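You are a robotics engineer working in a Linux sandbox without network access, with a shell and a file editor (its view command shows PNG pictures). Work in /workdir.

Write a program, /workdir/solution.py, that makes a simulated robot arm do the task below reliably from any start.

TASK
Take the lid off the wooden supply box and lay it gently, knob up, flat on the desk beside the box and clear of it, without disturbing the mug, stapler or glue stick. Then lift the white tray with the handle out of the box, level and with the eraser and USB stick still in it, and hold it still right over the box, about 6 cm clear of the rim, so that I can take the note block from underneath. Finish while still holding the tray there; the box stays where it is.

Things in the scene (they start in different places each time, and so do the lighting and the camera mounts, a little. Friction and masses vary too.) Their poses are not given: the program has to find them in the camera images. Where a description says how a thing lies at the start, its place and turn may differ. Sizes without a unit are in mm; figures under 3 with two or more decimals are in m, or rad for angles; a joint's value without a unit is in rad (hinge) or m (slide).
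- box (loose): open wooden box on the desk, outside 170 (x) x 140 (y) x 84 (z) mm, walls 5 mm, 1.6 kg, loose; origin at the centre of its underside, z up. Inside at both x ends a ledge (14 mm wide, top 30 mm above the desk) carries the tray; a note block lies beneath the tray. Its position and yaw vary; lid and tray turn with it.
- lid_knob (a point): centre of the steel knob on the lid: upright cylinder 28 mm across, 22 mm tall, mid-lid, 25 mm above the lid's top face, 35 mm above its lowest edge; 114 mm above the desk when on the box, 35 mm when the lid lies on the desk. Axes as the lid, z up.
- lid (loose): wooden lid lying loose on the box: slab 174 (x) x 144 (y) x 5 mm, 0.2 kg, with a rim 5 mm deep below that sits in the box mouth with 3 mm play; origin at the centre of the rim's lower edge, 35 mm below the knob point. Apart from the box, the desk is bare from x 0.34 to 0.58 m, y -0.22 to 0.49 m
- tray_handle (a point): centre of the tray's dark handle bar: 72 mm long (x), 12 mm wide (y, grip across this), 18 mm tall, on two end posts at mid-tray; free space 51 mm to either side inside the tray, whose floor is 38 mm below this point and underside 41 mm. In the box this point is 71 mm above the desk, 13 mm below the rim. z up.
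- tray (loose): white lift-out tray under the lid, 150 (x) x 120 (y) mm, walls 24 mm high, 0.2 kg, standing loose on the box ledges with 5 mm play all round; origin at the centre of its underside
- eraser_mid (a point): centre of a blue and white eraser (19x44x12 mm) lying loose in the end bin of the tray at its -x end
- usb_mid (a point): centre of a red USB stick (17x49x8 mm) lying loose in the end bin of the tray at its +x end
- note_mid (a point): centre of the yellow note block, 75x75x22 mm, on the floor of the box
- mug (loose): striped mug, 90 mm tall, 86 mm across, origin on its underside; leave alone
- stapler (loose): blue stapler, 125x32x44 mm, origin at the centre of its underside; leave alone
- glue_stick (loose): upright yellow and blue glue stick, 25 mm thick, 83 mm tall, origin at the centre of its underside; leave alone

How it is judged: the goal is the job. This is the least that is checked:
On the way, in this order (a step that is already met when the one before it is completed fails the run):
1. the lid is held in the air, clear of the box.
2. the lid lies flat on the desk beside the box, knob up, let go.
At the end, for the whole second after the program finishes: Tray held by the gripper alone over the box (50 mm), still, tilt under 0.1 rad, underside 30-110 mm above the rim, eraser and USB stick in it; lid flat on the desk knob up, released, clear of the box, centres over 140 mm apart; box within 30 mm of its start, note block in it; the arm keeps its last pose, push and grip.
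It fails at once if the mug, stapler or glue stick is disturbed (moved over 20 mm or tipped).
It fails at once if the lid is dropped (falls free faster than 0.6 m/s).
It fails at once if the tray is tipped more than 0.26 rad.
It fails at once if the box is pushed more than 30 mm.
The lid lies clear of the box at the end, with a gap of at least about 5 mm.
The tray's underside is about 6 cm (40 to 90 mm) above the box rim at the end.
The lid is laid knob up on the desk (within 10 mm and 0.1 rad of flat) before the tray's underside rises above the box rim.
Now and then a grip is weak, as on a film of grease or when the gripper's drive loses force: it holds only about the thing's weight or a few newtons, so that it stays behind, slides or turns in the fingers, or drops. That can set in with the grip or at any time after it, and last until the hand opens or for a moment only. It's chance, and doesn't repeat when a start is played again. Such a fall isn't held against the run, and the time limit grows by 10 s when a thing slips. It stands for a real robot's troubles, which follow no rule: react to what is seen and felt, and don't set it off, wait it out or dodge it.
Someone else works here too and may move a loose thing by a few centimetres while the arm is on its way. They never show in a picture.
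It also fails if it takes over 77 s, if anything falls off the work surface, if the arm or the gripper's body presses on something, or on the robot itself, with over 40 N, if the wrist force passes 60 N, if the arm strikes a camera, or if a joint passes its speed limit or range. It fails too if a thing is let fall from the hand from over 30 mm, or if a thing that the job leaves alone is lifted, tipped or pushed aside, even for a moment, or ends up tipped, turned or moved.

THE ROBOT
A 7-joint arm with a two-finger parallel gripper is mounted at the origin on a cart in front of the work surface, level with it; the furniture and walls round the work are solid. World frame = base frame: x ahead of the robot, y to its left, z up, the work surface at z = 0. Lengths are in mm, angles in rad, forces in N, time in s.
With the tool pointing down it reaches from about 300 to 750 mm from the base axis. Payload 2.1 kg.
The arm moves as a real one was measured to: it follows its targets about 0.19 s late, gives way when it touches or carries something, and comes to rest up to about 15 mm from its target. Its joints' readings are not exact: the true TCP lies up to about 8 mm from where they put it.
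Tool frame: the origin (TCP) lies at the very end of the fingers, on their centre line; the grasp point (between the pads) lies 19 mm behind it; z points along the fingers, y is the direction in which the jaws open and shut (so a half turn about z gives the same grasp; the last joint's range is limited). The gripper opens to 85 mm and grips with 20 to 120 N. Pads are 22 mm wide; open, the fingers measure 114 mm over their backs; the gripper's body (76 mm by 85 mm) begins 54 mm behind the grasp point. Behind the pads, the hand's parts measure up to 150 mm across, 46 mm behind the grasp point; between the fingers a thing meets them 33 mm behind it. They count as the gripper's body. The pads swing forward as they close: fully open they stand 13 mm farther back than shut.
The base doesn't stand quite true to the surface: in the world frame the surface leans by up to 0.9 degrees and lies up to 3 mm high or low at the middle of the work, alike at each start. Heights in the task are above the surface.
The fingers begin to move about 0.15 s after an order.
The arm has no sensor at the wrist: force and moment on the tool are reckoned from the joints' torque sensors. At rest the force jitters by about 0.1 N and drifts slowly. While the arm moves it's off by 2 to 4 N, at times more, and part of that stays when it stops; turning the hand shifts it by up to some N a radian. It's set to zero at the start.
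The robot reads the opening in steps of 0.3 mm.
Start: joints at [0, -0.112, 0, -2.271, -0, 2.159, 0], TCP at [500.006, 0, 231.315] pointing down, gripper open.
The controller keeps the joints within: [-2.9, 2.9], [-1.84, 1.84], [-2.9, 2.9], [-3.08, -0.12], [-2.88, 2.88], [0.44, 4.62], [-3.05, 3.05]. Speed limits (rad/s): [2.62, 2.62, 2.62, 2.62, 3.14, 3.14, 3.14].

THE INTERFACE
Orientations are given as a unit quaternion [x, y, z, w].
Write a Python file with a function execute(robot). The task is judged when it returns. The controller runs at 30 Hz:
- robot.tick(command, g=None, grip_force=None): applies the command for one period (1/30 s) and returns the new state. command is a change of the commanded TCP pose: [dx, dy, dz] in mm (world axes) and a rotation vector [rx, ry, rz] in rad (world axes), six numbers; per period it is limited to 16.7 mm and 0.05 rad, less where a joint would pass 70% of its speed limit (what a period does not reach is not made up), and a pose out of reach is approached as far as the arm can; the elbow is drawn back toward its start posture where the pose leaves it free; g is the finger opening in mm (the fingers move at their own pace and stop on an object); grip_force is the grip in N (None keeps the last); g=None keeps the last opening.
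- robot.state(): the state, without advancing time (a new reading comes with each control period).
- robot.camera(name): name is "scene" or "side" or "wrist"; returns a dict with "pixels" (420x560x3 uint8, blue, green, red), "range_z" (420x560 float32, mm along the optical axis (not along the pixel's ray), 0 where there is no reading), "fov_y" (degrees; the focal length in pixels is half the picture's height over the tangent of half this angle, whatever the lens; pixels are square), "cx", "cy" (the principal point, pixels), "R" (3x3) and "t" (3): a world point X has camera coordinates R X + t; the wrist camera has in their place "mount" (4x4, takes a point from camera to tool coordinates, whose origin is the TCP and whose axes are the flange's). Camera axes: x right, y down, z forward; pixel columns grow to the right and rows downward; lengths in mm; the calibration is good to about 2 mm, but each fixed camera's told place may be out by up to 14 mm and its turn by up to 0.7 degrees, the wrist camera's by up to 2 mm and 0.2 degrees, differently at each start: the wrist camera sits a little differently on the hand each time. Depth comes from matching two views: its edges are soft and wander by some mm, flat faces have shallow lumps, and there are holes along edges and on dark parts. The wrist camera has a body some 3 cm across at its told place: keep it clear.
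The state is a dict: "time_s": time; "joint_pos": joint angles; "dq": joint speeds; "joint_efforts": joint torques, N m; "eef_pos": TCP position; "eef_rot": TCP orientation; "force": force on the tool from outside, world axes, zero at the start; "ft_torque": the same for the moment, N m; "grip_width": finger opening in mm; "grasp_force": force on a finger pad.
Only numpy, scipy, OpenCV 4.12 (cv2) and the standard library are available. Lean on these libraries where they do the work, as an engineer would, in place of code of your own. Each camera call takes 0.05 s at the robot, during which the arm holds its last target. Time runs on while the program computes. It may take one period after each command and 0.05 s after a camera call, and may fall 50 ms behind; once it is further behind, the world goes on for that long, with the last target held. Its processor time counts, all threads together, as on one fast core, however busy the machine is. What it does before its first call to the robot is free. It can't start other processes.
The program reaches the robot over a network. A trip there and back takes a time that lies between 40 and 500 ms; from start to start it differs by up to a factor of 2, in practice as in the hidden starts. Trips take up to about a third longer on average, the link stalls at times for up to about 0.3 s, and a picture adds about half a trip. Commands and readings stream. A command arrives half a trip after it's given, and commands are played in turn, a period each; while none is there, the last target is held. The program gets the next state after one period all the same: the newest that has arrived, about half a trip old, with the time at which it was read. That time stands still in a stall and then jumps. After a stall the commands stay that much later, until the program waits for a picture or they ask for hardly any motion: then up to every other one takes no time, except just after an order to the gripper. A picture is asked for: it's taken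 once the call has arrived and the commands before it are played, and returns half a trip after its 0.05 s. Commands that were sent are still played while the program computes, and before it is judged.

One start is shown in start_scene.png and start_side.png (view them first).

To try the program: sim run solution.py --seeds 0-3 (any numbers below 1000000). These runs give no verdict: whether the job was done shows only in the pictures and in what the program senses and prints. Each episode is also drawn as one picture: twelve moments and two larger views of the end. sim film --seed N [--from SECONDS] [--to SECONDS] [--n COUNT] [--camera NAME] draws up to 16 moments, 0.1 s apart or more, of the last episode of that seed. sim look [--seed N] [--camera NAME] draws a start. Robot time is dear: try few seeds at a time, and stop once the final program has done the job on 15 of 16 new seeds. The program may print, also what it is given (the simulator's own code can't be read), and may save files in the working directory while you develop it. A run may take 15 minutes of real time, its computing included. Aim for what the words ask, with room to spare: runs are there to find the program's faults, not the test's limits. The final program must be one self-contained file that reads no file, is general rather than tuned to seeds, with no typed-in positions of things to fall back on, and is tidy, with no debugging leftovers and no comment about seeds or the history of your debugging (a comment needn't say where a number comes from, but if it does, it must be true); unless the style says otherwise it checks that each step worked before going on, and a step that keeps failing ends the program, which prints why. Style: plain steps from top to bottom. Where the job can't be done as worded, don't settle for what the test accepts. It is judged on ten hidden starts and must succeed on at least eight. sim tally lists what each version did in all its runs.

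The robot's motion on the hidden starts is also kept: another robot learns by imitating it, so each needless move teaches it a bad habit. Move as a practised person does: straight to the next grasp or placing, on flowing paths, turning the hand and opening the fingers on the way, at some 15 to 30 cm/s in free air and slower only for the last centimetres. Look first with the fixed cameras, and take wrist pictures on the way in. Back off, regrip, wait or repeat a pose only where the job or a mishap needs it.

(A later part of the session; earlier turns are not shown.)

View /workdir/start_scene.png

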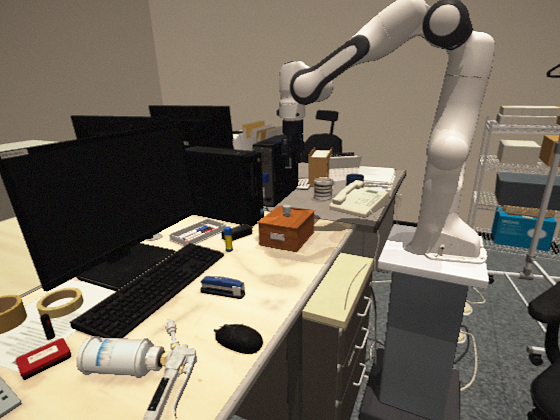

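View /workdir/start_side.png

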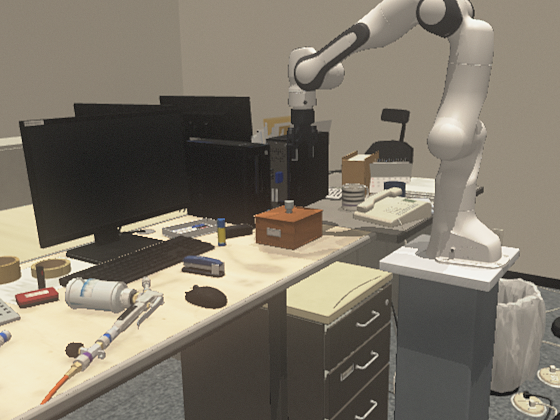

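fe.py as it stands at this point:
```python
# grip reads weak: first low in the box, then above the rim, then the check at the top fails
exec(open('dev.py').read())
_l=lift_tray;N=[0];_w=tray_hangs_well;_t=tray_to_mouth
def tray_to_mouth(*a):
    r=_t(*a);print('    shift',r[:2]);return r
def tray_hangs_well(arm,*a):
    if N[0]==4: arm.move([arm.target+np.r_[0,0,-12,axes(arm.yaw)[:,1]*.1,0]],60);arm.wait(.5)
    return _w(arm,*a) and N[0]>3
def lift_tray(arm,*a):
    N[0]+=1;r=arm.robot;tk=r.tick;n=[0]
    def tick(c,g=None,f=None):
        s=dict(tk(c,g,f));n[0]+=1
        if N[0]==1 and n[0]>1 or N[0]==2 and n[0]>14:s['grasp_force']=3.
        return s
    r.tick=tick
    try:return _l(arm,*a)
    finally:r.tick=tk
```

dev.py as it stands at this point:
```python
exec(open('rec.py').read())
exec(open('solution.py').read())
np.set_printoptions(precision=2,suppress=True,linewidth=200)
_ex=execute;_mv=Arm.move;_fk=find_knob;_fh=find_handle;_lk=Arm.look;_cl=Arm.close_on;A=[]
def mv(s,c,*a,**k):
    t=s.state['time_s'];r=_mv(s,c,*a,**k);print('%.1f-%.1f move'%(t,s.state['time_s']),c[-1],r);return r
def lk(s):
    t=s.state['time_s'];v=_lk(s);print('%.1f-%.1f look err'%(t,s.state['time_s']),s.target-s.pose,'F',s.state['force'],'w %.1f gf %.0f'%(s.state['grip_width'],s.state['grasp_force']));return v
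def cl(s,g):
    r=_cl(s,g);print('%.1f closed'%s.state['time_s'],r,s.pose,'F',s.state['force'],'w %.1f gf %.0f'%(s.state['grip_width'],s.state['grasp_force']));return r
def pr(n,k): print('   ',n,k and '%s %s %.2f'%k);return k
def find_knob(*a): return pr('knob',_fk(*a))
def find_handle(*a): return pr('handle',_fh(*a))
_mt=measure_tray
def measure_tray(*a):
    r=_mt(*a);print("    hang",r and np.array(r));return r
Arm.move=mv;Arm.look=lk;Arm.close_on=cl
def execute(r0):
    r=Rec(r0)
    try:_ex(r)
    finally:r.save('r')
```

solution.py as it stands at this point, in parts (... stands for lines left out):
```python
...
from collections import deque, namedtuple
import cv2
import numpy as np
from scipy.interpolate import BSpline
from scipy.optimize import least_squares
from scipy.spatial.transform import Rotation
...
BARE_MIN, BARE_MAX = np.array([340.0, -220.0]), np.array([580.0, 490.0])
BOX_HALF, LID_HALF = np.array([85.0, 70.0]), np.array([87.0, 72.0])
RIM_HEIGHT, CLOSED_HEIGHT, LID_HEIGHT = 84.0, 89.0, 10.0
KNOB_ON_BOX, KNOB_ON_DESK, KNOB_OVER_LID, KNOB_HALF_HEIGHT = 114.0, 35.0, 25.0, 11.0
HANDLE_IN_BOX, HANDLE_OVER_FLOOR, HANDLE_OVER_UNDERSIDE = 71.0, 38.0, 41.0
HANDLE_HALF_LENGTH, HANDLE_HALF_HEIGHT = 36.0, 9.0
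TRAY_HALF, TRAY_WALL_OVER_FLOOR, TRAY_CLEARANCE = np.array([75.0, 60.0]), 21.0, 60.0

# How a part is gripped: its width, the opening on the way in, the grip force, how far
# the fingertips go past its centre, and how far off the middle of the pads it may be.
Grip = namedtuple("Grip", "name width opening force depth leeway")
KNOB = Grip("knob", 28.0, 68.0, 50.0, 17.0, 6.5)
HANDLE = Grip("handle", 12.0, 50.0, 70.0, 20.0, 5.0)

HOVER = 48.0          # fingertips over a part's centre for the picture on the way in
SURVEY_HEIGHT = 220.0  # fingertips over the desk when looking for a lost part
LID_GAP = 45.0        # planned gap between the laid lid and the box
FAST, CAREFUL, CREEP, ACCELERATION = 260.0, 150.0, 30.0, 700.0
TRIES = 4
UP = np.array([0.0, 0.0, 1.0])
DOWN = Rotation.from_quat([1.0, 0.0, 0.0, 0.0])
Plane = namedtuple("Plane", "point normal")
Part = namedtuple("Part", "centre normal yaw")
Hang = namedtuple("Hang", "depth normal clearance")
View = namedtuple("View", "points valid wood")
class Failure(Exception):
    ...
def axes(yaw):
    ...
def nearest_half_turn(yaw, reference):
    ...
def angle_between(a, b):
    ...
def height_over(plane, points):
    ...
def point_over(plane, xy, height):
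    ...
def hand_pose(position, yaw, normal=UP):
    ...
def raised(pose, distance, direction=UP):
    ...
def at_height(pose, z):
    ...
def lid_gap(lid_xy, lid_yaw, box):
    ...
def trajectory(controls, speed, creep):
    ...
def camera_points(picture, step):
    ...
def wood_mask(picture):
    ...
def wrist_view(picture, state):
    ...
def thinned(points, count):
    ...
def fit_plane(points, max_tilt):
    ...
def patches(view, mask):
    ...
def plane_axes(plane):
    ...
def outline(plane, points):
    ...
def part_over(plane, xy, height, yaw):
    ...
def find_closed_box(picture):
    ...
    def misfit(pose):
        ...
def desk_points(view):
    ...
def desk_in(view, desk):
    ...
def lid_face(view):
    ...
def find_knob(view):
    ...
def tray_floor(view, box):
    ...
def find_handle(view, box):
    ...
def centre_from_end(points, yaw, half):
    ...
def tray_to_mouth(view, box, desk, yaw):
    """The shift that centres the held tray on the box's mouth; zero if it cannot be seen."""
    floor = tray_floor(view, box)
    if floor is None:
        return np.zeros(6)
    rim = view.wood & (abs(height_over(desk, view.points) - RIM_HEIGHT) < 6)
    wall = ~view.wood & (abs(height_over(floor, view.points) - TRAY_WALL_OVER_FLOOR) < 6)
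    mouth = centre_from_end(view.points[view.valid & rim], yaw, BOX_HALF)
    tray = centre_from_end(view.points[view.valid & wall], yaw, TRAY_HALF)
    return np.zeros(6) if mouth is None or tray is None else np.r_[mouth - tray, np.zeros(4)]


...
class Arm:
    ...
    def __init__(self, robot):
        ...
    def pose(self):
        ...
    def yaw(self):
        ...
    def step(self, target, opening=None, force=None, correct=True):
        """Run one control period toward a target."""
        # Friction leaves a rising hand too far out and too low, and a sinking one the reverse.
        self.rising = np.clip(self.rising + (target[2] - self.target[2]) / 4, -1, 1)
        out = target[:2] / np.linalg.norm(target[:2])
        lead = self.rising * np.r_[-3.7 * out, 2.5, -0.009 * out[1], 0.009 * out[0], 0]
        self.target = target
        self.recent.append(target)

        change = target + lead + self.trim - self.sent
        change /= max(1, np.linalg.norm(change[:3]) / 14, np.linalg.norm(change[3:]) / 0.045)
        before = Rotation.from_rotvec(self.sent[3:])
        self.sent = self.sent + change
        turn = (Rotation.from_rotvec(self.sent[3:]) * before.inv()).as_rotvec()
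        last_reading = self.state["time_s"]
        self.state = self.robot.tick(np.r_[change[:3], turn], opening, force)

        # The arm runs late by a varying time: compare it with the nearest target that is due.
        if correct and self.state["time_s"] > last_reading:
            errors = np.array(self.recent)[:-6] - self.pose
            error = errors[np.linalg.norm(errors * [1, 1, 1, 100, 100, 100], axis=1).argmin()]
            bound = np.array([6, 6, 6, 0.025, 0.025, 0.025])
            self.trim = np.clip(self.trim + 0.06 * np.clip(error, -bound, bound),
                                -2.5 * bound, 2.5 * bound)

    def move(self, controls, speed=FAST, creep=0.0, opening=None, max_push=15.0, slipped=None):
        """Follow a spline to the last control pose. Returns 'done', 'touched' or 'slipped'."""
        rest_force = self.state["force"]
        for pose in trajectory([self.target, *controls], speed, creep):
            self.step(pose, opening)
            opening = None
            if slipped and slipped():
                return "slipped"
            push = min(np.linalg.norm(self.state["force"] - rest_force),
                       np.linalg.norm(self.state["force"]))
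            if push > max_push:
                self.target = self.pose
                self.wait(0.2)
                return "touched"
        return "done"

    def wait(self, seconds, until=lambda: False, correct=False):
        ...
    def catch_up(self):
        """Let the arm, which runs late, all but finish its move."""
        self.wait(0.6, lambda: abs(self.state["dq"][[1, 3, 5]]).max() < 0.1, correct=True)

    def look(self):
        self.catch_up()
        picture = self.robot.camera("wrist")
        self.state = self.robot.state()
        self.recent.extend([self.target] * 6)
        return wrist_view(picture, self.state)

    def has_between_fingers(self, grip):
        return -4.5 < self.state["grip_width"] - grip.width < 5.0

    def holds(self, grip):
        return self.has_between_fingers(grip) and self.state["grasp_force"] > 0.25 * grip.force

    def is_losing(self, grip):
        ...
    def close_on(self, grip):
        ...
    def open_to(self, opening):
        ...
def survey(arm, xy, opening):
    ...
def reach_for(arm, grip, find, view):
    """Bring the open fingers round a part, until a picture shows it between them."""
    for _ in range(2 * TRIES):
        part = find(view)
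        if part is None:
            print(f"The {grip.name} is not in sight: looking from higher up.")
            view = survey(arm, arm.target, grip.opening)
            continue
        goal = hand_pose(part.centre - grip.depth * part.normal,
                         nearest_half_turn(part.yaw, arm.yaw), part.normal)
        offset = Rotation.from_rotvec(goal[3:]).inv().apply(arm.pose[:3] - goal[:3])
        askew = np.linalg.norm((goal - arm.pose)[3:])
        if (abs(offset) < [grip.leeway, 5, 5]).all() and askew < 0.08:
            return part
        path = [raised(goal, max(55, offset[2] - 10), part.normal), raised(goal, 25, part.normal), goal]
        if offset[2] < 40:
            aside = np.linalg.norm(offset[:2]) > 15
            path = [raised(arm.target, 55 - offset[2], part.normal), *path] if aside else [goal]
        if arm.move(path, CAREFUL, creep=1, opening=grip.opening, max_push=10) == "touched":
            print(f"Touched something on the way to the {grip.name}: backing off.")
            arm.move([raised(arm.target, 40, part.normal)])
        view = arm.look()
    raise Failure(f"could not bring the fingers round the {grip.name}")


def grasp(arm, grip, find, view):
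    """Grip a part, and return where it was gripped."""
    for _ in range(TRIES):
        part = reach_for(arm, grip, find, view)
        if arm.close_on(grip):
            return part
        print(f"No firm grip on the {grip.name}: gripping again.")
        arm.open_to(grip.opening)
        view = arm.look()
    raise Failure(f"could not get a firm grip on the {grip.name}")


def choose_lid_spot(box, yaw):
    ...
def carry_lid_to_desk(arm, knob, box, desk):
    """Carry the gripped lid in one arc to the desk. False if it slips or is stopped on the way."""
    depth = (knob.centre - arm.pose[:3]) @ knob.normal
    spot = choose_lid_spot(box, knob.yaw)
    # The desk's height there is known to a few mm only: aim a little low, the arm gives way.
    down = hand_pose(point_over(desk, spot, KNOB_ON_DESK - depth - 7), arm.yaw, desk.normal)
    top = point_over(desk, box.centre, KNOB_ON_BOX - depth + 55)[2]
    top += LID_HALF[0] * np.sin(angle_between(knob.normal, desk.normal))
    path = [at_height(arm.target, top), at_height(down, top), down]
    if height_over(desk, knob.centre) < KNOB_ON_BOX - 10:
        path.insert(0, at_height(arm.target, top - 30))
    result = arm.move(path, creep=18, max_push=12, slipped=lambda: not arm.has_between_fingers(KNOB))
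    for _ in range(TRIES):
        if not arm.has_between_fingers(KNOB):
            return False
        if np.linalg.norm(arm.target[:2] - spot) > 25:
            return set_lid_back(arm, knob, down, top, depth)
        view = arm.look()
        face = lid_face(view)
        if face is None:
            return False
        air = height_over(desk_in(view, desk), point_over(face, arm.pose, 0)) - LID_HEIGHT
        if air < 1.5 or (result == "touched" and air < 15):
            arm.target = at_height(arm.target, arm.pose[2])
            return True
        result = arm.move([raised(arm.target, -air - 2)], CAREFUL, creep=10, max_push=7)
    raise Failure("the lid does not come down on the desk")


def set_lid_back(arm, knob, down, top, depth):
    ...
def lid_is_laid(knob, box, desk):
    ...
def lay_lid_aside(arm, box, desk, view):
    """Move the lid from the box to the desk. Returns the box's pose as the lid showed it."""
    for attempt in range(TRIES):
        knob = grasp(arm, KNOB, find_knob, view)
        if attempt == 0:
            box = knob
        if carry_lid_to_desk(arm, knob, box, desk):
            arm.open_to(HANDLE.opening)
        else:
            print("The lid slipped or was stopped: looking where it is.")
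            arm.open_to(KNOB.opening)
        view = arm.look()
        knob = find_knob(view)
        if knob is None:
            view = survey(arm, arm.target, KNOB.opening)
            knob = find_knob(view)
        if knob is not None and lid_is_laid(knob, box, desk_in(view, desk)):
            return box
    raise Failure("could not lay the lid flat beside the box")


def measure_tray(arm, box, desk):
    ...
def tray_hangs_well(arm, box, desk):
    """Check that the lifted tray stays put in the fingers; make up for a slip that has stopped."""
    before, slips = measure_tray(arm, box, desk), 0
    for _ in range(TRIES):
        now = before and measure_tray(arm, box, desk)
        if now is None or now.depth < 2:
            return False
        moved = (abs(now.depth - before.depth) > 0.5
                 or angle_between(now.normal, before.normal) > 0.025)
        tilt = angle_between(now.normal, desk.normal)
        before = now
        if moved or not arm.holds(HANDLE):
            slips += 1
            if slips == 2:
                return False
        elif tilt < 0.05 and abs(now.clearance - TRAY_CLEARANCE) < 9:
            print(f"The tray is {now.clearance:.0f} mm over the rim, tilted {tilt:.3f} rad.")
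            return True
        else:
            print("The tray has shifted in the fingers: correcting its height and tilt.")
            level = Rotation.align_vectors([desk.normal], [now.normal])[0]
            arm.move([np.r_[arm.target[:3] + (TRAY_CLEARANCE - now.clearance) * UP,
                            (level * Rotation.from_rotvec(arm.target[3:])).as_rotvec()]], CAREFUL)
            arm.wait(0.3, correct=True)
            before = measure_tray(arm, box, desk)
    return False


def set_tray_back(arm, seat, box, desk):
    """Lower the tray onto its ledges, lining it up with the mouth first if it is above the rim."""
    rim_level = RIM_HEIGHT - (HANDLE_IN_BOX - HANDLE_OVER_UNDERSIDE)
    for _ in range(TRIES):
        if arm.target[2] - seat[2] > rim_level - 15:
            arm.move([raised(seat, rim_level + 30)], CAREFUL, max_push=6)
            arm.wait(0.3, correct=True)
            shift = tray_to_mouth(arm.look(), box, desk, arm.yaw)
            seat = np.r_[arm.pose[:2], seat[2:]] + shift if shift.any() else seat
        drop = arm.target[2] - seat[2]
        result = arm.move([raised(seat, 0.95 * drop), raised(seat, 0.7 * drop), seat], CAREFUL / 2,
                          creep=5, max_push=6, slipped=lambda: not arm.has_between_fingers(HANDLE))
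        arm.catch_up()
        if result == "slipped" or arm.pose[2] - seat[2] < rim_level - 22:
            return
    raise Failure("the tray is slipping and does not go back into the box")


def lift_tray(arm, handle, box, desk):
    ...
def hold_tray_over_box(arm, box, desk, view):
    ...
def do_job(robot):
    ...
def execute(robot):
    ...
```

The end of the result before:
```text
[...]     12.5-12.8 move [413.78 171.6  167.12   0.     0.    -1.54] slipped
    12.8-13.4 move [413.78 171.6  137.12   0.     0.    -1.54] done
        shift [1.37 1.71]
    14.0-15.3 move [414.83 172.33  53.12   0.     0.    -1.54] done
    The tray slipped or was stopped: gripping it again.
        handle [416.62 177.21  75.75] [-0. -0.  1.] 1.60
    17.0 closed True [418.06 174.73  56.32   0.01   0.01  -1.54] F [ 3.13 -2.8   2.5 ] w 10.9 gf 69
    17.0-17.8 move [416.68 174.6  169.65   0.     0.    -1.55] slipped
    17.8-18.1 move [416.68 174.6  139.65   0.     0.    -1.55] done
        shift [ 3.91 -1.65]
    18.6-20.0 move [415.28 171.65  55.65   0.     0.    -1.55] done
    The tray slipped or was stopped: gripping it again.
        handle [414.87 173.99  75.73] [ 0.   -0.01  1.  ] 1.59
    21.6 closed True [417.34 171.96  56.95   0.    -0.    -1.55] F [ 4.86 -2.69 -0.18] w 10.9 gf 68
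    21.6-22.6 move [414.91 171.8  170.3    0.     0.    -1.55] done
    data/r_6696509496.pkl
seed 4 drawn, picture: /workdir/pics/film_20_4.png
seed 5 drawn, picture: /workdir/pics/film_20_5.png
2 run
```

```bash
cd /workdir; sed -i 's/r and np.array(r)/r and np.hstack(r)/' dev.py
python3 - <<'E'
import pickle,glob,numpy as np,solution
from solution import *
o=solution.centre_from_end
def f(p,yaw,half):
    if len(p)<100:print('  few',len(p),end='')
    else:
        a,c=((p[:,:2]-s['eef_pos'][:2])@axes(yaw)).T;e=np.percentile(a,2);print('  n',len(p),'end %.1f'%e,np.percentile(c[a<e+8],[1,99]).round(),end='')
    return o(p,yaw,half)
solution.centre_from_end=f
for g in sorted(glob.glob('data/r_*')):
    P=pickle.load(open(g,'rb'))['pics'];desk=fit_plane(desk_points(wrist_view(P[1][1],P[1][3])),.1)
    s=P[-1][3];yaw=(Rotation.from_quat(s['eef_rot'])*DOWN.inv()).as_rotvec()[2]
    print(' ->',(tray_to_mouth(wrist_view(P[-1][1],s),Part(s['eef_pos'],UP,yaw),desk,yaw)[:2]@axes(yaw)).round(1))
E
```

```text
  n 291 end -83.0 [-74.  59.]  n 2084 end -74.5 [-60.  58.] -> [ 1.4 -6.2]
  few 0  n 2264 end -78.3 [-62.  57.] -> [0. 0.]
  n 298 end -81.7 [-69.  63.]  n 2126 end -74.4 [-60.  57.] -> [ 2.7 -1.7]
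  n 585 end -84.3 [-70.  66.]  n 2112 end -73.1 [-60.  58.] -> [-1.3 -0.8]
  few 0  n 2228 end -78.4 [-61.  57.] -> [0. 0.]
  n 315 end -86.0 [-64.  70.]  n 2181 end -76.6 [-60.  58.] -> [0.7 3.8]
  few 0  n 2232 end -78.2 [-60.  58.] -> [0. 0.]
  few 1  n 2352 end -79.4 [-61.  57.] -> [0. 0.]
  n 340 end -83.4 [-69.  68.]  n 2195 end -75.0 [-61.  56.] -> [1.6 1.7]
  n 320 end -81.0 [-66.  69.]  n 2028 end -73.1 [-59.  58.] -> [2.2 1.4]
  n 343 end -81.5 [-69.  65.]  n 2086 end -73.7 [-60.  57.] -> [ 2.2 -0.8]
  n 346 end -80.7 [-70.  64.]  n 1979 end -73.1 [-60.  58.] -> [ 2.5 -2.2]
  n 543 end -86.7 [-72.  63.]  n 3178 end -72.6 [-59.  58.] -> [-4.  -3.8]
  few 89  n 2092 end -75.1 [-61.  57.] -> [0. 0.]
  n 589 end -88.1 [-65.  69.]  n 2124 end -76.4 [-59.  58.] -> [-1.6  2.1]
```

```bash
cd /workdir; python3 - <<'E'
s=open('solution.py').read()
def rep(a,b):
    global s
    assert s.count(a)==1,a
    s=s.replace(a,b)
rep('''    return np.zeros(6) if mouth is None or tray is None else np.r_[mouth - tray, np.zeros(4)]
''','''    if tray is None:
        return np.zeros(2)
    # If the rim's -x end is hidden, the tray overhangs it.
    return axes(yaw) @ [4.0, 0.0] if mouth is None else mouth - tray
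''')
rep("        return np.zeros(6)\n","        return np.zeros(2)\n")
rep("; zero if it cannot be seen.",".")
rep("seat = np.r_[arm.pose[:2], seat[2:]] + shift if shift.any() else seat","seat = np.r_[arm.pose[:2] + shift, seat[2:]]")
rep('''    for _ in range(TRIES):
        if arm.target[2] - seat[2] > rim_level - 15:''','''    for attempt in range(TRIES):
        if attempt > 0 or arm.target[2] - seat[2] > rim_level + 8:''')
rep("70.0, 20.0, 5.0)","70.0, 20.0, 6.0)")
rep('''            arm.move([raised(arm.target, 40, part.normal)])
''','''            arm.move([raised(arm.target, 40, part.normal)])
        elif len(path) == 1:
            arm.wait(0.4, correct=True)  # a small shift takes a while to overcome friction
''')
rep("arm.move([raised(seat, rim_level + 30)], CAREFUL, max_push=6)","arm.move([raised(seat, rim_level + 30)], CAREFUL)")
open('solution.py','w').write(s)
E
sim run fe.py --seeds 7 | grep -v "look\|knob"
```

```text
seed 7: ran (36.18 s, 0.08 s of it while the program computed)
  peaks (forces smoothed over 0.04 s; joint_speed as a share of its limit): {'wrist_N': 8.95, 'joint_speed': 0.23}
  printed:
    0.2-2.1 move [456.65 339.03 162.     0.     0.     0.64] done
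    3.0-3.9 move [474.73 330.96 105.82  -0.    -0.01   0.66] done
    5.1 closed True [477.83 334.66 104.26  -0.01  -0.01   0.67] F [-1.01  1.1   0.82] w 26.3 gf 49
    5.1-7.6 move [461.12  85.23  18.02  -0.    -0.01   0.66] done
    8.6-10.3 move [473.56 332.17 127.54  -0.    -0.01   0.66] done
        handle [473.56 332.2   81.  ] [-0.01 -0.01  1.  ] 0.66
    11.1-11.8 move [473.71 332.32  61.01   0.    -0.01   0.66] done
        handle [470.87 332.81  71.37] [-0.   -0.01  1.  ] 0.67
    12.3-12.6 move [470.95 332.94  51.37   0.01  -0.01   0.67] done
        handle [470.44 332.38  79.37] [-0.01 -0.01  1.  ] 0.67
    13.3-13.6 move [470.55 332.51  59.38   0.    -0.01   0.67] done
        handle [470.02 332.1   79.43] [-0.   -0.01  1.  ] 0.68
    14.9 closed True [470.62 332.31  58.61  -0.    -0.02   0.67] F [-0.6   0.46 -0.95] w 10.9 gf 69
    14.9-15.3 move [470.38 332.39 172.68  -0.    -0.01   0.68] slipped
    15.3-16.1 move [470.38 332.39  58.68  -0.    -0.01   0.68] done
    The tray slipped or was stopped: gripping it again.
        handle [470.73 328.36  79.51] [-0.   -0.01  1.  ] 0.67
    17.9 closed True [470.35 331.66  60.11  -0.    -0.01   0.68] F [-1.03  1.14 -1.32] w 10.9 gf 70
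    17.9-18.6 move [471.98 329.36 174.1   -0.    -0.01   0.67] slipped
    18.6-18.9 move [471.98 329.36 144.1   -0.    -0.01   0.67] done
        shift [1.04 4.06]
    19.5-20.9 move [472.07 333.31  60.1   -0.    -0.01   0.67] done
    The tray slipped or was stopped: gripping it again.
        handle [471.34 332.73  79.57] [-0.   -0.01  1.  ] 0.68
    22.5 closed True [472.54 335.61  60.83   0.    -0.01   0.67] F [-1.88  0.74 -1.17] w 10.9 gf 70
    22.5-23.4 move [473.36 334.37 174.78  -0.    -0.01   0.68] done
        hang [12.78 -0.01  0.    1.   54.15]
        hang [12.82 -0.01  0.    1.   54.16]
    The tray is 54 mm over the rim, tilted 0.005 rad.
    24.4-24.8 move [473.36 334.37 144.78  -0.    -0.01   0.68] done
        shift [-1.48  0.13]
    25.4-26.9 move [473.33 334.56  60.78  -0.    -0.01   0.68] done
    The tray slipped or was stopped: gripping it again.
        handle [472.98 332.5   79.63] [-0.   -0.01  1.  ] 0.70
    27.8-27.9 move [473.01 332.65  59.63   0.01  -0.     0.7 ] done
        handle [472.23 331.53  78.26] [-0.   -0.01  1.  ] 0.69
    29.4 closed True [472.73 333.51  60.27  -0.    -0.01   0.69] F [-1.6   1.32  2.76] w 10.9 gf 70
    29.4-30.4 move [473.43 332.52 175.54  -0.    -0.01   0.69] done
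    30.4-30.9 move [473.43 332.52 163.54  -0.07   0.07   0.69] done
        hang [19.23  0.04  0.05  1.   42.12]
        hang [19.22  0.05  0.05  1.   42.14]
    The tray has shifted in the fingers: correcting its height and tilt.
    32.0-32.4 move [473.43 332.52 181.39  -0.04  -0.     0.69] done
        hang [19.21  0.    0.05  1.   68.28]
        hang [19.2   0.    0.05  1.   67.43]
    The tray has shifted in the fingers: correcting its height and tilt.
    33.4-33.7 move [473.43 332.52 173.96   0.    -0.04   0.69] done
        hang [19.23 -0.04  0.01  1.   56.52]
        hang [19.22 -0.04  0.    1.   58.09]
    The tray is 58 mm over the rim, tilted 0.031 rad.
    Done: the lid is on the desk and the tray is held over the box.
    data/r_7034956413.pkl
seed 7 drawn, picture: /workdir/pics/film_21_7.png
1 run
```

```bash
cd /workdir; python3 -c "
import pickle,numpy as np,glob
np.set_printoptions(precision=2,suppress=True,linewidth=180)
D=pickle.load(open('data/r_7034956413.pkl','rb'))
for l in [l for l in D['log'] if 11.0<l['time_s']<12.5]:print('%.2f'%l['time_s'],l['eef_pos'][2].round(1),(l['cum'][2]+229.2).round(1),l['dq'][[1,3,5]])
for f in sorted(glob.glob('data/r_*'))[-8:]:
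  print(np.array([np.linalg.norm(b['eef_pos']-a['eef_pos']) for n,c,a,b in pickle.load(open(f,'rb'))['pics']]).round(1))
print([(a['time_s'],b['time_s']) for n,c,a,b in D['pics'][:8]])"
```

```text
11.07 121.9 124.1 [0.   0.01 0.  ]
11.09 122.0 123.3 [ 0.    0.01 -0.  ]
11.14 122.1 121.8 [0. 0. 0.]
11.18 122.1 119.4 [ 0.  0. -0.]
11.21 122.1 116.3 [-0.  0.  0.]
11.25 122.1 112.5 [ 0. -0.  0.]
11.28 122.1 107.9 [-0. -0. -0.]
11.32 122.1 103.2 [ 0. -0.  0.]
11.34 122.1 98.5 [-0.  0.  0.]
11.37 122.1 93.7 [ 0.  0. -0.]
11.37 122.1 88.7 [ 0.  0. -0.]
11.37 122.1 83.8 [ 0.  0. -0.]
11.37 122.1 79.5 [ 0.  0. -0.]
11.37 122.1 75.8 [ 0.  0. -0.]
11.37 122.1 72.7 [ 0.  0. -0.]
11.37 122.1 70.1 [ 0.  0. -0.]
11.37 122.1 67.9 [ 0.  0. -0.]
11.64 112.5 66.0 [ 0.12 -0.06  0.15]
11.67 110.6 64.5 [ 0.12 -0.04  0.13]
11.71 107.8 63.0 [ 0.11 -0.02  0.1 ]
11.74 105.9 62.0 [ 0.09 -0.01  0.07]
11.78 104.4 61.0 [ 0.07 -0.    0.05]
11.81 103.3 60.2 [0.06 0.   0.06]
12.36 60.2 59.5 [ 0.06 -0.    0.06]
12.39 59.4 58.5 [0.04 0.   0.04]
12.43 58.9 56.9 [0.02 0.   0.02]
12.46 58.8 55.3 [-0.    0.    0.01]
12.48 58.8 54.0 [-0.    0.    0.01]
[0.  1.9 3.1 2.6 2.  2.7 6.4 2.  2.8 1.4 0.3]
[0.  2.5 2.4 0.4 2.1 0.9 2.9 1.9 0.3 1.5 0.5]
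[0.  2.4 2.7 1.4 2.7 2.6 1.8 2.1 1.6 2.2 0.6]
[0.  5.8 2.9 2.2 1.8 2.7 0.1 2.1 0.5]
[0.  1.5 1.8 0.5 5.3 2.2 2.4 0.8 0.8 6.5 2.3 0.8]
[0.  3.6 1.7 4.7 1.7 5.1 1.  0.3 6.3 0.1 1.7 0.7 1.9]
[0.  2.7 2.2 1.  1.2 4.7 1.2 1.9 0.1 5.2 0.1 1.9]
[ 0.   6.   2.5  4.2  1.7  6.6 42.2  1.3  2.1  0.3  7.5  0.1  2.1  0.1  2.2  0.1  4.3  0.9  0.   4.5  1.5  2.6  1.9]
[(0.0, 0.2), (2.625, 3.025), (4.125, 4.4083), (7.6083, 7.9), (8.3083, 8.6), (10.7667, 11.05), (11.8083, 12.3333), (13.0167, 13.3167)]
```

```bash
cd /workdir; python3 - <<'E'
s=open('solution.py').read()
def rep(a,b):
    global s
    assert s.count(a)==1,a
    s=s.replace(a,b)
a=s.index("        self.wait(0.6, lambda: abs(");b=s.index("    def has_between")
s=s[:a]+'''        def arrived():
            return (np.linalg.norm((self.target - self.pose)[:3]) < 16
                    and abs(self.state["dq"][[1, 3, 5]]).max() < 0.1)
        self.wait(0.8, arrived, correct=True)

    def look(self):
        """A wrist view; taken again if the hand moved too much to know where it was taken."""
        for _ in range(TRIES):
            self.catch_up()
            before = self.pose
            picture = self.robot.camera("wrist")
            self.state = self.robot.state()
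            self.recent.extend([self.target] * 6)
            if np.linalg.norm((self.pose - before)[:3]) < 10:
                break
        return wrist_view(picture, self.state)

'''+s[b:]
rep('''            bound = np.array([6, 6, 6, 0.025, 0.025, 0.025])
            self.trim = np.clip(self.trim + 0.06 * np.clip(error, -bound, bound),
                                -2.5 * bound, 2.5 * bound)
''','''            bound = np.array([6, 6, 6, 0.025, 0.025, 0.025])
            if np.linalg.norm(error[:3]) < 20:  # more than that is a stalled link, not friction
                self.trim = np.clip(self.trim + 0.06 * np.clip(error, -bound, bound),
                                    -2.5 * bound, 2.5 * bound)
''')
rep('''            arm.move([np.r_[arm.target[:3] + (TRAY_CLEARANCE - now.clearance) * UP,
                            (level * Rotation.from_rotvec(arm.target[3:])).as_rotvec()]], CAREFUL)
            arm.wait(0.3, correct=True)
''','''            arm.move([np.r_[arm.target[:2], arm.pose[2] + TRAY_CLEARANCE - now.clearance,
                            (level * Rotation.from_rotvec(arm.pose[3:])).as_rotvec()]], CAREFUL)
            arm.wait(0.7, correct=True)
''')
rep('''desk_in(view, desk)):
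            return box
''','''desk_in(view, desk)):
            print(f"The lid lies flat, {lid_gap(knob.centre[:2], knob.yaw, box):.0f} mm from the box.")
            return box
''')
rep('''    result = arm.move(path, creep=18, max_push=12, slipped=''','''    result = arm.move(path, creep=18, max_push=12,
                      slipped=''')
open('solution.py','w').write(s)
E
sed -n '/- steps/,$p' solution.py; sim run solution.py --seeds 100-103
```

```text
# ---------------------------------------------------------------- steps

def survey(arm, xy, opening):
    """Rise to where the wrist camera sees a wide area round xy, and look."""
    above = hand_pose([*xy[:2], SURVEY_HEIGHT], arm.yaw)
    arm.move([at_height(arm.target, SURVEY_HEIGHT), above], opening=opening)
    return arm.look()


def reach_for(arm, grip, find, view):
    """Bring the open fingers round a part, until a picture shows it between them."""
    for _ in range(2 * TRIES):
        part = find(view)
        if part is None:
            print(f"The {grip.name} is not in sight: looking from higher up.")
            view = survey(arm, arm.target, grip.opening)
            continue
        goal = hand_pose(part.centre - grip.depth * part.normal,
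                         nearest_half_turn(part.yaw, arm.yaw), part.normal)
        offset = Rotation.from_rotvec(goal[3:]).inv().apply(arm.pose[:3] - goal[:3])
        askew = np.linalg.norm((goal - arm.pose)[3:])
        if (abs(offset) < [grip.leeway, 5, 5]).all() and askew < 0.08:
            return part
        path = [raised(goal, max(55, offset[2] - 10), part.normal), raised(goal, 25, part.normal), goal]
        if offset[2] < 40:
            aside = np.linalg.norm(offset[:2]) > 15
            path = [raised(arm.target, 55 - offset[2], part.normal), *path] if aside else [goal]
        if arm.move(path, CAREFUL, creep=1, opening=grip.opening, max_push=10) == "touched":
            print(f"Touched something on the way to the {grip.name}: backing off.")
            arm.move([raised(arm.target, 40, part.normal)])
        elif len(path) == 1:
            arm.wait(0.4, correct=True)  # a small shift takes a while to overcome friction
        view = arm.look()
    raise Failure(f"could not bring the fingers round the {grip.name}")


def grasp(arm, grip, find, view):
    """Grip a part, and return where it was gripped."""
    for _ in range(TRIES):
        part = reach_for(arm, grip, find, view)
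        if arm.close_on(grip):
            return part
        print(f"No firm grip on the {grip.name}: gripping again.")
        arm.open_to(grip.opening)
        view = arm.look()
    raise Failure(f"could not get a firm grip on the {grip.name}")


def choose_lid_spot(box, yaw):
    """A place on the bare desk close beside the box, on the side with more room."""
    half = abs(axes(yaw)) @ LID_HALF + [6, 20]
    spots = np.stack(np.meshgrid(*map(np.linspace, BARE_MIN + half, BARE_MAX - half, (9, 150))),
                     axis=-1).reshape(-1, 2)
    gaps = lid_gap(spots, yaw, box)
    if gaps.max() < 15:
        raise Failure("there is no room for the lid beside the box")
    off_middle = abs(spots - (BARE_MIN + BARE_MAX) / 2).sum(axis=1)
    cost = (np.linalg.norm(spots - box.centre[:2], axis=1) + 0.5 * off_middle
            + 10 * np.maximum(LID_GAP - gaps, 0))
    return spots[cost.argmin()]


def carry_lid_to_desk(arm, knob, box, desk):
    """Carry the gripped lid in one arc to the desk. False if it slips or is stopped on the way."""
    depth = (knob.centre - arm.pose[:3]) @ knob.normal
    spot = choose_lid_spot(box, knob.yaw)
    # The desk's height there is known to a few mm only: aim a little low, the arm gives way.
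    down = hand_pose(point_over(desk, spot, KNOB_ON_DESK - depth - 7), arm.yaw, desk.normal)
    top = point_over(desk, box.centre, KNOB_ON_BOX - depth + 55)[2]
    top += LID_HALF[0] * np.sin(angle_between(knob.normal, desk.normal))
    path = [at_height(arm.target, top), at_height(down, top), down]
    if height_over(desk, knob.centre) < KNOB_ON_BOX - 10:
        path.insert(0, at_height(arm.target, top - 30))
    result = arm.move(path, creep=18, max_push=12,
                      slipped=lambda: not arm.has_between_fingers(KNOB))
    for _ in range(TRIES):
        if not arm.has_between_fingers(KNOB):
            return False
        if np.linalg.norm(arm.target[:2] - spot) > 25:
            return set_lid_back(arm, knob, down, top, depth)
        view = arm.look()
        face = lid_face(view)
        if face is None:
            return False
        air = height_over(desk_in(view, desk), point_over(face, arm.pose, 0)) - LID_HEIGHT
        if air < 1.5 or (result == "touched" and air < 15):
            arm.target = at_height(arm.target, arm.pose[2])
            return True
        result = arm.move([raised(arm.target, -air - 2)], CAREFUL, creep=10, max_push=7)
    raise Failure("the lid does not come down on the desk")


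def set_lid_back(arm, knob, down, top, depth):
    """Put down a lid whose carry was cut short, where it came from if that is nearer."""
    if np.linalg.norm(arm.target[:2] - knob.centre[:2]) < 60:
        down = hand_pose(knob.centre - depth * knob.normal, arm.yaw, knob.normal)
    arm.move([at_height(down, arm.target[2]), down], CAREFUL, creep=8, max_push=10)
    arm.catch_up()
    return False


def lid_is_laid(knob, box, desk):
    return (abs(height_over(desk, knob.centre) - KNOB_ON_DESK) < 5
            and angle_between(knob.normal, desk.normal) < 0.06
            and lid_gap(knob.centre[:2], knob.yaw, box) > 12)


def lay_lid_aside(arm, box, desk, view):
    """Move the lid from the box to the desk. Returns the box's pose as the lid showed it."""
    for attempt in range(TRIES):
        knob = grasp(arm, KNOB, find_knob, view)
        if attempt == 0:
            box = knob
        if carry_lid_to_desk(arm, knob, box, desk):
            arm.open_to(HANDLE.opening)
        else:
            print("The lid slipped or was stopped: looking where it is.")
            arm.open_to(KNOB.opening)
        view = arm.look()
        knob = find_knob(view)
        if knob is None:
            view = survey(arm, arm.target, KNOB.opening)
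            knob = find_knob(view)
        if knob is not None and lid_is_laid(knob, box, desk_in(view, desk)):
            print(f"The lid lies flat, {lid_gap(knob.centre[:2], knob.yaw, box):.0f} mm from the box.")
            return box
    raise Failure("could not lay the lid flat beside the box")


def measure_tray(arm, box, desk):
    """How deep the handle is in the fingers, the tray's normal, and its height over the rim."""
    floor = tray_floor(arm.look(), box)
    if floor is None or not arm.has_between_fingers(HANDLE):
        return None
    underside = point_over(floor, arm.pose, HANDLE_OVER_FLOOR - HANDLE_OVER_UNDERSIDE)
    return Hang(HANDLE_OVER_FLOOR - height_over(floor, arm.pose[:3]), floor.normal,
                height_over(desk, underside) - RIM_HEIGHT)


def tray_hangs_well(arm, box, desk):
    """Check that the lifted tray stays put in the fingers; make up for a slip that has stopped."""
    before, slips = measure_tray(arm, box, desk), 0
    for _ in range(TRIES):
        now = before and measure_tray(arm, box, desk)
        if now is None or now.depth < 2:
            return False
        moved = (abs(now.depth - before.depth) > 0.5
                 or angle_between(now.normal, before.normal) > 0.025)
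        tilt = angle_between(now.normal, desk.normal)
        before = now
        if moved or not arm.holds(HANDLE):
            slips += 1
            if slips == 2:
                return False
        elif tilt < 0.05 and abs(now.clearance - TRAY_CLEARANCE) < 9:
            print(f"The tray is {now.clearance:.0f} mm over the rim, tilted {tilt:.3f} rad.")
            return True
        else:
            print("The tray has shifted in the fingers: correcting its height and tilt.")
            level = Rotation.align_vectors([desk.normal], [now.normal])[0]
            arm.move([np.r_[arm.target[:2], arm.pose[2] + TRAY_CLEARANCE - now.clearance,
                            (level * Rotation.from_rotvec(arm.pose[3:])).as_rotvec()]], CAREFUL)
            arm.wait(0.7, correct=True)
            before = measure_tray(arm, box, desk)
    return False


def set_tray_back(arm, seat, box, desk):
    """Lower the tray onto its ledges, lining it up with the mouth first if it is above the rim."""
    rim_level = RIM_HEIGHT - (HANDLE_IN_BOX - HANDLE_OVER_UNDERSIDE)
    for attempt in range(TRIES):
        if attempt > 0 or arm.target[2] - seat[2] > rim_level + 8:
            arm.move([raised(seat, rim_level + 30)], CAREFUL)
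            arm.wait(0.3, correct=True)
            shift = tray_to_mouth(arm.look(), box, desk, arm.yaw)
            seat = np.r_[arm.pose[:2] + shift, seat[2:]]
        drop = arm.target[2] - seat[2]
        result = arm.move([raised(seat, 0.95 * drop), raised(seat, 0.7 * drop), seat], CAREFUL / 2,
                          creep=5, max_push=6, slipped=lambda: not arm.has_between_fingers(HANDLE))
        arm.catch_up()
        if result == "slipped" or arm.pose[2] - seat[2] < rim_level - 22:
            return
    raise Failure("the tray is slipping and does not go back into the box")


def lift_tray(arm, handle, box, desk):
    """Lift the gripped tray over the box. Unless it then hangs level and firm, set it back."""
    along = axes(box.yaw)[:, 0]
    in_hand = arm.pose[:3] - handle.centre
    xy = box.centre[:2] + along * (in_hand @ plane_axes(handle) @ along)
    seat = hand_pose(point_over(desk, xy, HANDLE_IN_BOX + in_hand @ handle.normal),
                     nearest_half_turn(box.yaw, arm.yaw), desk.normal)
    hold = raised(seat, RIM_HEIGHT + TRAY_CLEARANCE + HANDLE_OVER_UNDERSIDE - HANDLE_IN_BOX)
    halfway = at_height(arm.target, (arm.target[2] + hold[2]) / 2)
    result = arm.move([halfway, hold], CAREFUL, slipped=lambda: arm.is_losing(HANDLE))
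    if result == "done" and tray_hangs_well(arm, box, desk):
        return True
    if arm.has_between_fingers(HANDLE):
        set_tray_back(arm, seat, box, desk)
    return False


def hold_tray_over_box(arm, box, desk, view):
    for _ in range(TRIES):
        handle = grasp(arm, HANDLE, lambda seen: find_handle(seen, box), view)
        if height_over(desk, handle.centre) < HANDLE_IN_BOX + 8:
            box = handle
        if lift_tray(arm, handle, box, desk):
            return
        print("The tray slipped or was stopped: gripping it again.")
        arm.open_to(HANDLE.opening)
        view = arm.look()
    raise Failure("could not hold the tray level over the box")


def do_job(robot):
    # 1. Find the box with a fixed camera.
    box = find_closed_box(robot.camera("scene")) or find_closed_box(robot.camera("side"))
    if box is None:
        raise Failure("neither fixed camera shows the box")

    # 2. Swing in over the knob, turning the hand to the box, and measure the desk from there.
    arm = Arm(robot)
    hover = hand_pose(box.centre + HOVER * UP, box.yaw)
    if arm.move([raised(hover, 50), hover], opening=KNOB.opening) != "done":
        raise Failure("the way to the box is blocked")
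    view = arm.look()
    desk = fit_plane(desk_points(view), 0.1)
    if desk is None:
        raise Failure("the wrist camera does not show the desk")

    # 3. Lay the lid on the desk.
    box = lay_lid_aside(arm, box, desk, view)

    # 4. Swing back over the open box.
    hover = hand_pose(point_over(desk, box.centre, HANDLE_IN_BOX + HOVER),
                      nearest_half_turn(box.yaw, arm.yaw), desk.normal)
    top = hover[2] + 35
    if arm.move([at_height(arm.target, max(top, arm.target[2])), at_height(hover, top), hover],
                opening=HANDLE.opening) != "done":
        raise Failure("the way back to the box is blocked")

    # 5. Lift the tray and keep holding it.
    hold_tray_over_box(arm, box, desk, arm.look())


def execute(robot):
    cv2.setNumThreads(1)
    try:
        do_job(robot)
        print("Done: the lid is on the desk and the tray is held over the box.")
    except Failure as failure:
        print(f"Stopped: {failure}.")
seed 100: ran (15.14 s)
  peaks (forces smoothed over 0.04 s; joint_speed as a share of its limit): {'wrist_N': 5.63, 'joint_speed': 0.36}
  printed:
    The lid lies flat, 46 mm from the box.
    The tray is 59 mm over the rim, tilted 0.010 rad.
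    Done: the lid is on the desk and the tray is held over the box.
seed 101: ran (15.92 s)
  peaks (forces smoothed over 0.04 s; joint_speed as a share of its limit): {'wrist_N': 5.93, 'joint_speed': 0.25}
  printed:
    The lid lies flat, 40 mm from the box.
    The tray is 57 mm over the rim, tilted 0.010 rad.
    Done: the lid is on the desk and the tray is held over the box.
seed 102: ran (15.06 s)
  peaks (forces smoothed over 0.04 s; joint_speed as a share of its limit): {'wrist_N': 6.82, 'joint_speed': 0.25}
  printed:
    The lid lies flat, 43 mm from the box.
    The tray is 65 mm over the rim, tilted 0.011 rad.
    Done: the lid is on the desk and the tray is held over the box.
seed 103: ran (13.58 s)
  peaks (forces smoothed over 0.04 s; joint_speed as a share of its limit): {'wrist_N': 4.69, 'joint_speed': 0.24}
  printed:
    The lid lies flat, 47 mm from the box.
    The tray is 57 mm over the rim, tilted 0.012 rad.
    Done: the lid is on the desk and the tray is held over the box.
seed 100 drawn, picture: /workdir/pics/film_25_100.png
seed 101 drawn, picture: /workdir/pics/film_25_101.png
seed 102 drawn, picture: /workdir/pics/film_25_102.png
seed 103 drawn, picture: /workdir/pics/film_25_103.png
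4 run
```

```bash
cd /workdir; python3 - <<'E'
s=open('solution.py').read()
def rep(a,b):
    global s
    assert s.count(a)==1,a
    s=s.replace(a,b)
rep('''                return "slipped"
''','''                self.target = at_height(self.target, max(self.target[2], self.pose[2]))
                return "slipped"
''')
rep('''def survey(arm, xy, opening):
    """Rise to where the wrist camera sees a wide area round xy, and look."""
    above = hand_pose([*xy[:2], SURVEY_HEIGHT], arm.yaw)''','''def survey(arm, opening):
    """Rise to where the wrist camera sees a wide area, and look."""
    above = hand_pose([*arm.target[:2], SURVEY_HEIGHT], arm.yaw)''')
s=s.replace("survey(arm, arm.target, ","survey(arm, ")
rep("            return set_lid_back(arm, knob, down, top, depth)\n","            set_lid_back(arm, knob, depth, down)\n            return False\n")
rep("def set_lid_back(arm, knob, down, top, depth):","def set_lid_back(arm, knob, depth, down):")
rep("where it came from if that is nearer.","where it came from if that is close by.")
rep("    arm.catch_up()\n    return False\n","    arm.catch_up()\n")
rep("part.normal), raised(goal, 25, part.normal), goal]","part.normal),\n                raised(goal, 25, part.normal), goal]")
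rep("        if offset[2] < 40:\n","        if offset[2] < 40:  # already low: shift directly, or hop over if it is far to go\n")
rep('''            print(f"The lid lies flat, {lid_gap(knob.centre[:2], knob.yaw, box):.0f} mm from the box.")''','''            gap = lid_gap(knob.centre[:2], knob.yaw, box)
            print(f"The lid lies flat, {gap:.0f} mm from the box.")''')
open('solution.py','w').write(s)
E
cat > ff.py <<'E'
exec(open('dev.py').read())
_c=carry_lid_to_desk;N=[0]
def carry_lid_to_desk(arm,*a):
    N[0]+=1;r=arm.robot;tk=r.tick;p=arm.pose
    def tick(c,g=None,f=None):
        side=np.linalg.norm((arm.target-p)[:2])
        s=dict(tk(c,40 if N[0]==1 or N[0]==2 and side>95 else g,f))
        if N[0]==1 and s['eef_pos'][2]-p[2]<30:s['grip_width']=26.
        return s
    r.tick=tick
    try:return _c(arm,*a)
    finally:r.tick=tk
E
sim run ff.py --seeds 10-11 | grep -v "look err\|hang"
```

```text
seed 10: ran (10.42 s)
  peaks (forces smoothed over 0.04 s; joint_speed as a share of its limit): {'wrist_N': 4.27, 'joint_speed': 0.27}
  printed:
    0.2-1.1 move [484.36  -3.44 162.     0.     0.    -0.45] done
        knob [490.3  -11.28 116.4 ] [0.   0.01 1.  ] -0.44
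    1.9-2.6 move [490.23 -11.37  99.4   -0.01   0.    -0.44] done
        knob [491.38 -10.41 116.31] [0. 0. 1.] -0.44
    3.8 closed True [489.73  -9.69  98.7   -0.01   0.    -0.44] F [0.3  0.53 0.13] w 26.3 gf 49
    3.8-4.5 move [464.72 208.49  11.39  -0.01   0.    -0.44] slipped
    The lid slipped or was stopped: looking where it is.
        knob None
    5.5-6.2 move [478.8   87.09 220.     0.     0.    -0.44] done
        knob None
        knob None
    The knob is not in sight: looking from higher up.
    6.9-6.9 move [478.8   87.09 220.     0.     0.    -0.44] done
        knob None
    The knob is not in sight: looking from higher up.
    7.2-7.2 move [478.8   87.09 220.     0.     0.    -0.44] done
        knob None
    The knob is not in sight: looking from higher up.
    7.4-7.5 move [478.8   87.09 220.     0.     0.    -0.44] done
        knob None
    The knob is not in sight: looking from higher up.
    7.7-7.8 move [478.8   87.09 220.     0.     0.    -0.44] done
        knob None
    The knob is not in sight: looking from higher up.
    8.0-8.0 move [478.8   87.09 220.     0.     0.    -0.44] done
        knob None
    The knob is not in sight: looking from higher up.
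    8.2-8.3 move [478.8   87.09 220.     0.     0.    -0.44] done
        knob None
    The knob is not in sight: looking from higher up.
    8.5-8.6 move [478.8   87.09 220.     0.     0.    -0.44] done
        knob None
    The knob is not in sight: looking from higher up.
    8.8-8.8 move [478.8   87.09 220.     0.     0.    -0.44] done
    Stopped: could not bring the fingers round the knob.
    data/r_7821283512.pkl
seed 11: ran (10.32 s)
  peaks (forces smoothed over 0.04 s; joint_speed as a share of its limit): {'wrist_N': 4.72, 'joint_speed': 0.34}
  printed:
    0.2-1.3 move [475.12  69.93 162.     0.     0.    -0.58] done
        knob [481.44  60.77 117.55] [-0.  0.  1.] -0.61
    1.9-2.7 move [481.45  60.76 100.55  -0.    -0.    -0.61] done
        knob [480.73  62.41 117.37] [ 0. -0.  1.] -0.59
    3.9 closed True [480.58  61.38 100.75   0.     0.    -0.61] F [-0.24  0.35  0.38] w 26.3 gf 49
    3.9-4.6 move [461.61 300.81  14.43   0.    -0.    -0.61] slipped
    The lid slipped or was stopped: looking where it is.
        knob None
    5.4-6.0 move [472.37 170.64 220.     0.     0.    -0.61] done
        knob None
        knob None
    The knob is not in sight: looking from higher up.
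    6.6-6.7 move [472.37 170.64 220.     0.     0.    -0.61] done
        knob None
    The knob is not in sight: looking from higher up.
    6.9-6.9 move [472.37 170.64 220.     0.     0.    -0.61] done
        knob None
    The knob is not in sight: looking from higher up.
    7.2-7.2 move [472.37 170.64 220.     0.     0.    -0.61] done
        knob None
    The knob is not in sight: looking from higher up.
    7.5-7.5 move [472.37 170.64 220.     0.     0.    -0.61] done
        knob None
    The knob is not in sight: looking from higher up.
    7.8-7.8 move [472.37 170.64 220.     0.     0.    -0.61] done
        knob None
    The knob is not in sight: looking from higher up.
    8.1-8.1 move [472.37 170.64 220.     0.     0.    -0.61] done
        knob None
    The knob is not in sight: looking from higher up.
    8.4-8.4 move [472.37 170.64 220.     0.     0.    -0.61] done
        knob None
    The knob is not in sight: looking from higher up.
    8.6-8.7 move [472.37 170.64 220.     0.     0.    -0.61] done
    Stopped: could not bring the fingers round the knob.
    data/r_7822131078.pkl
seed 10 drawn, picture: /workdir/pics/film_27_10.png
seed 11 drawn, picture: /workdir/pics/film_27_11.png
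2 run
```

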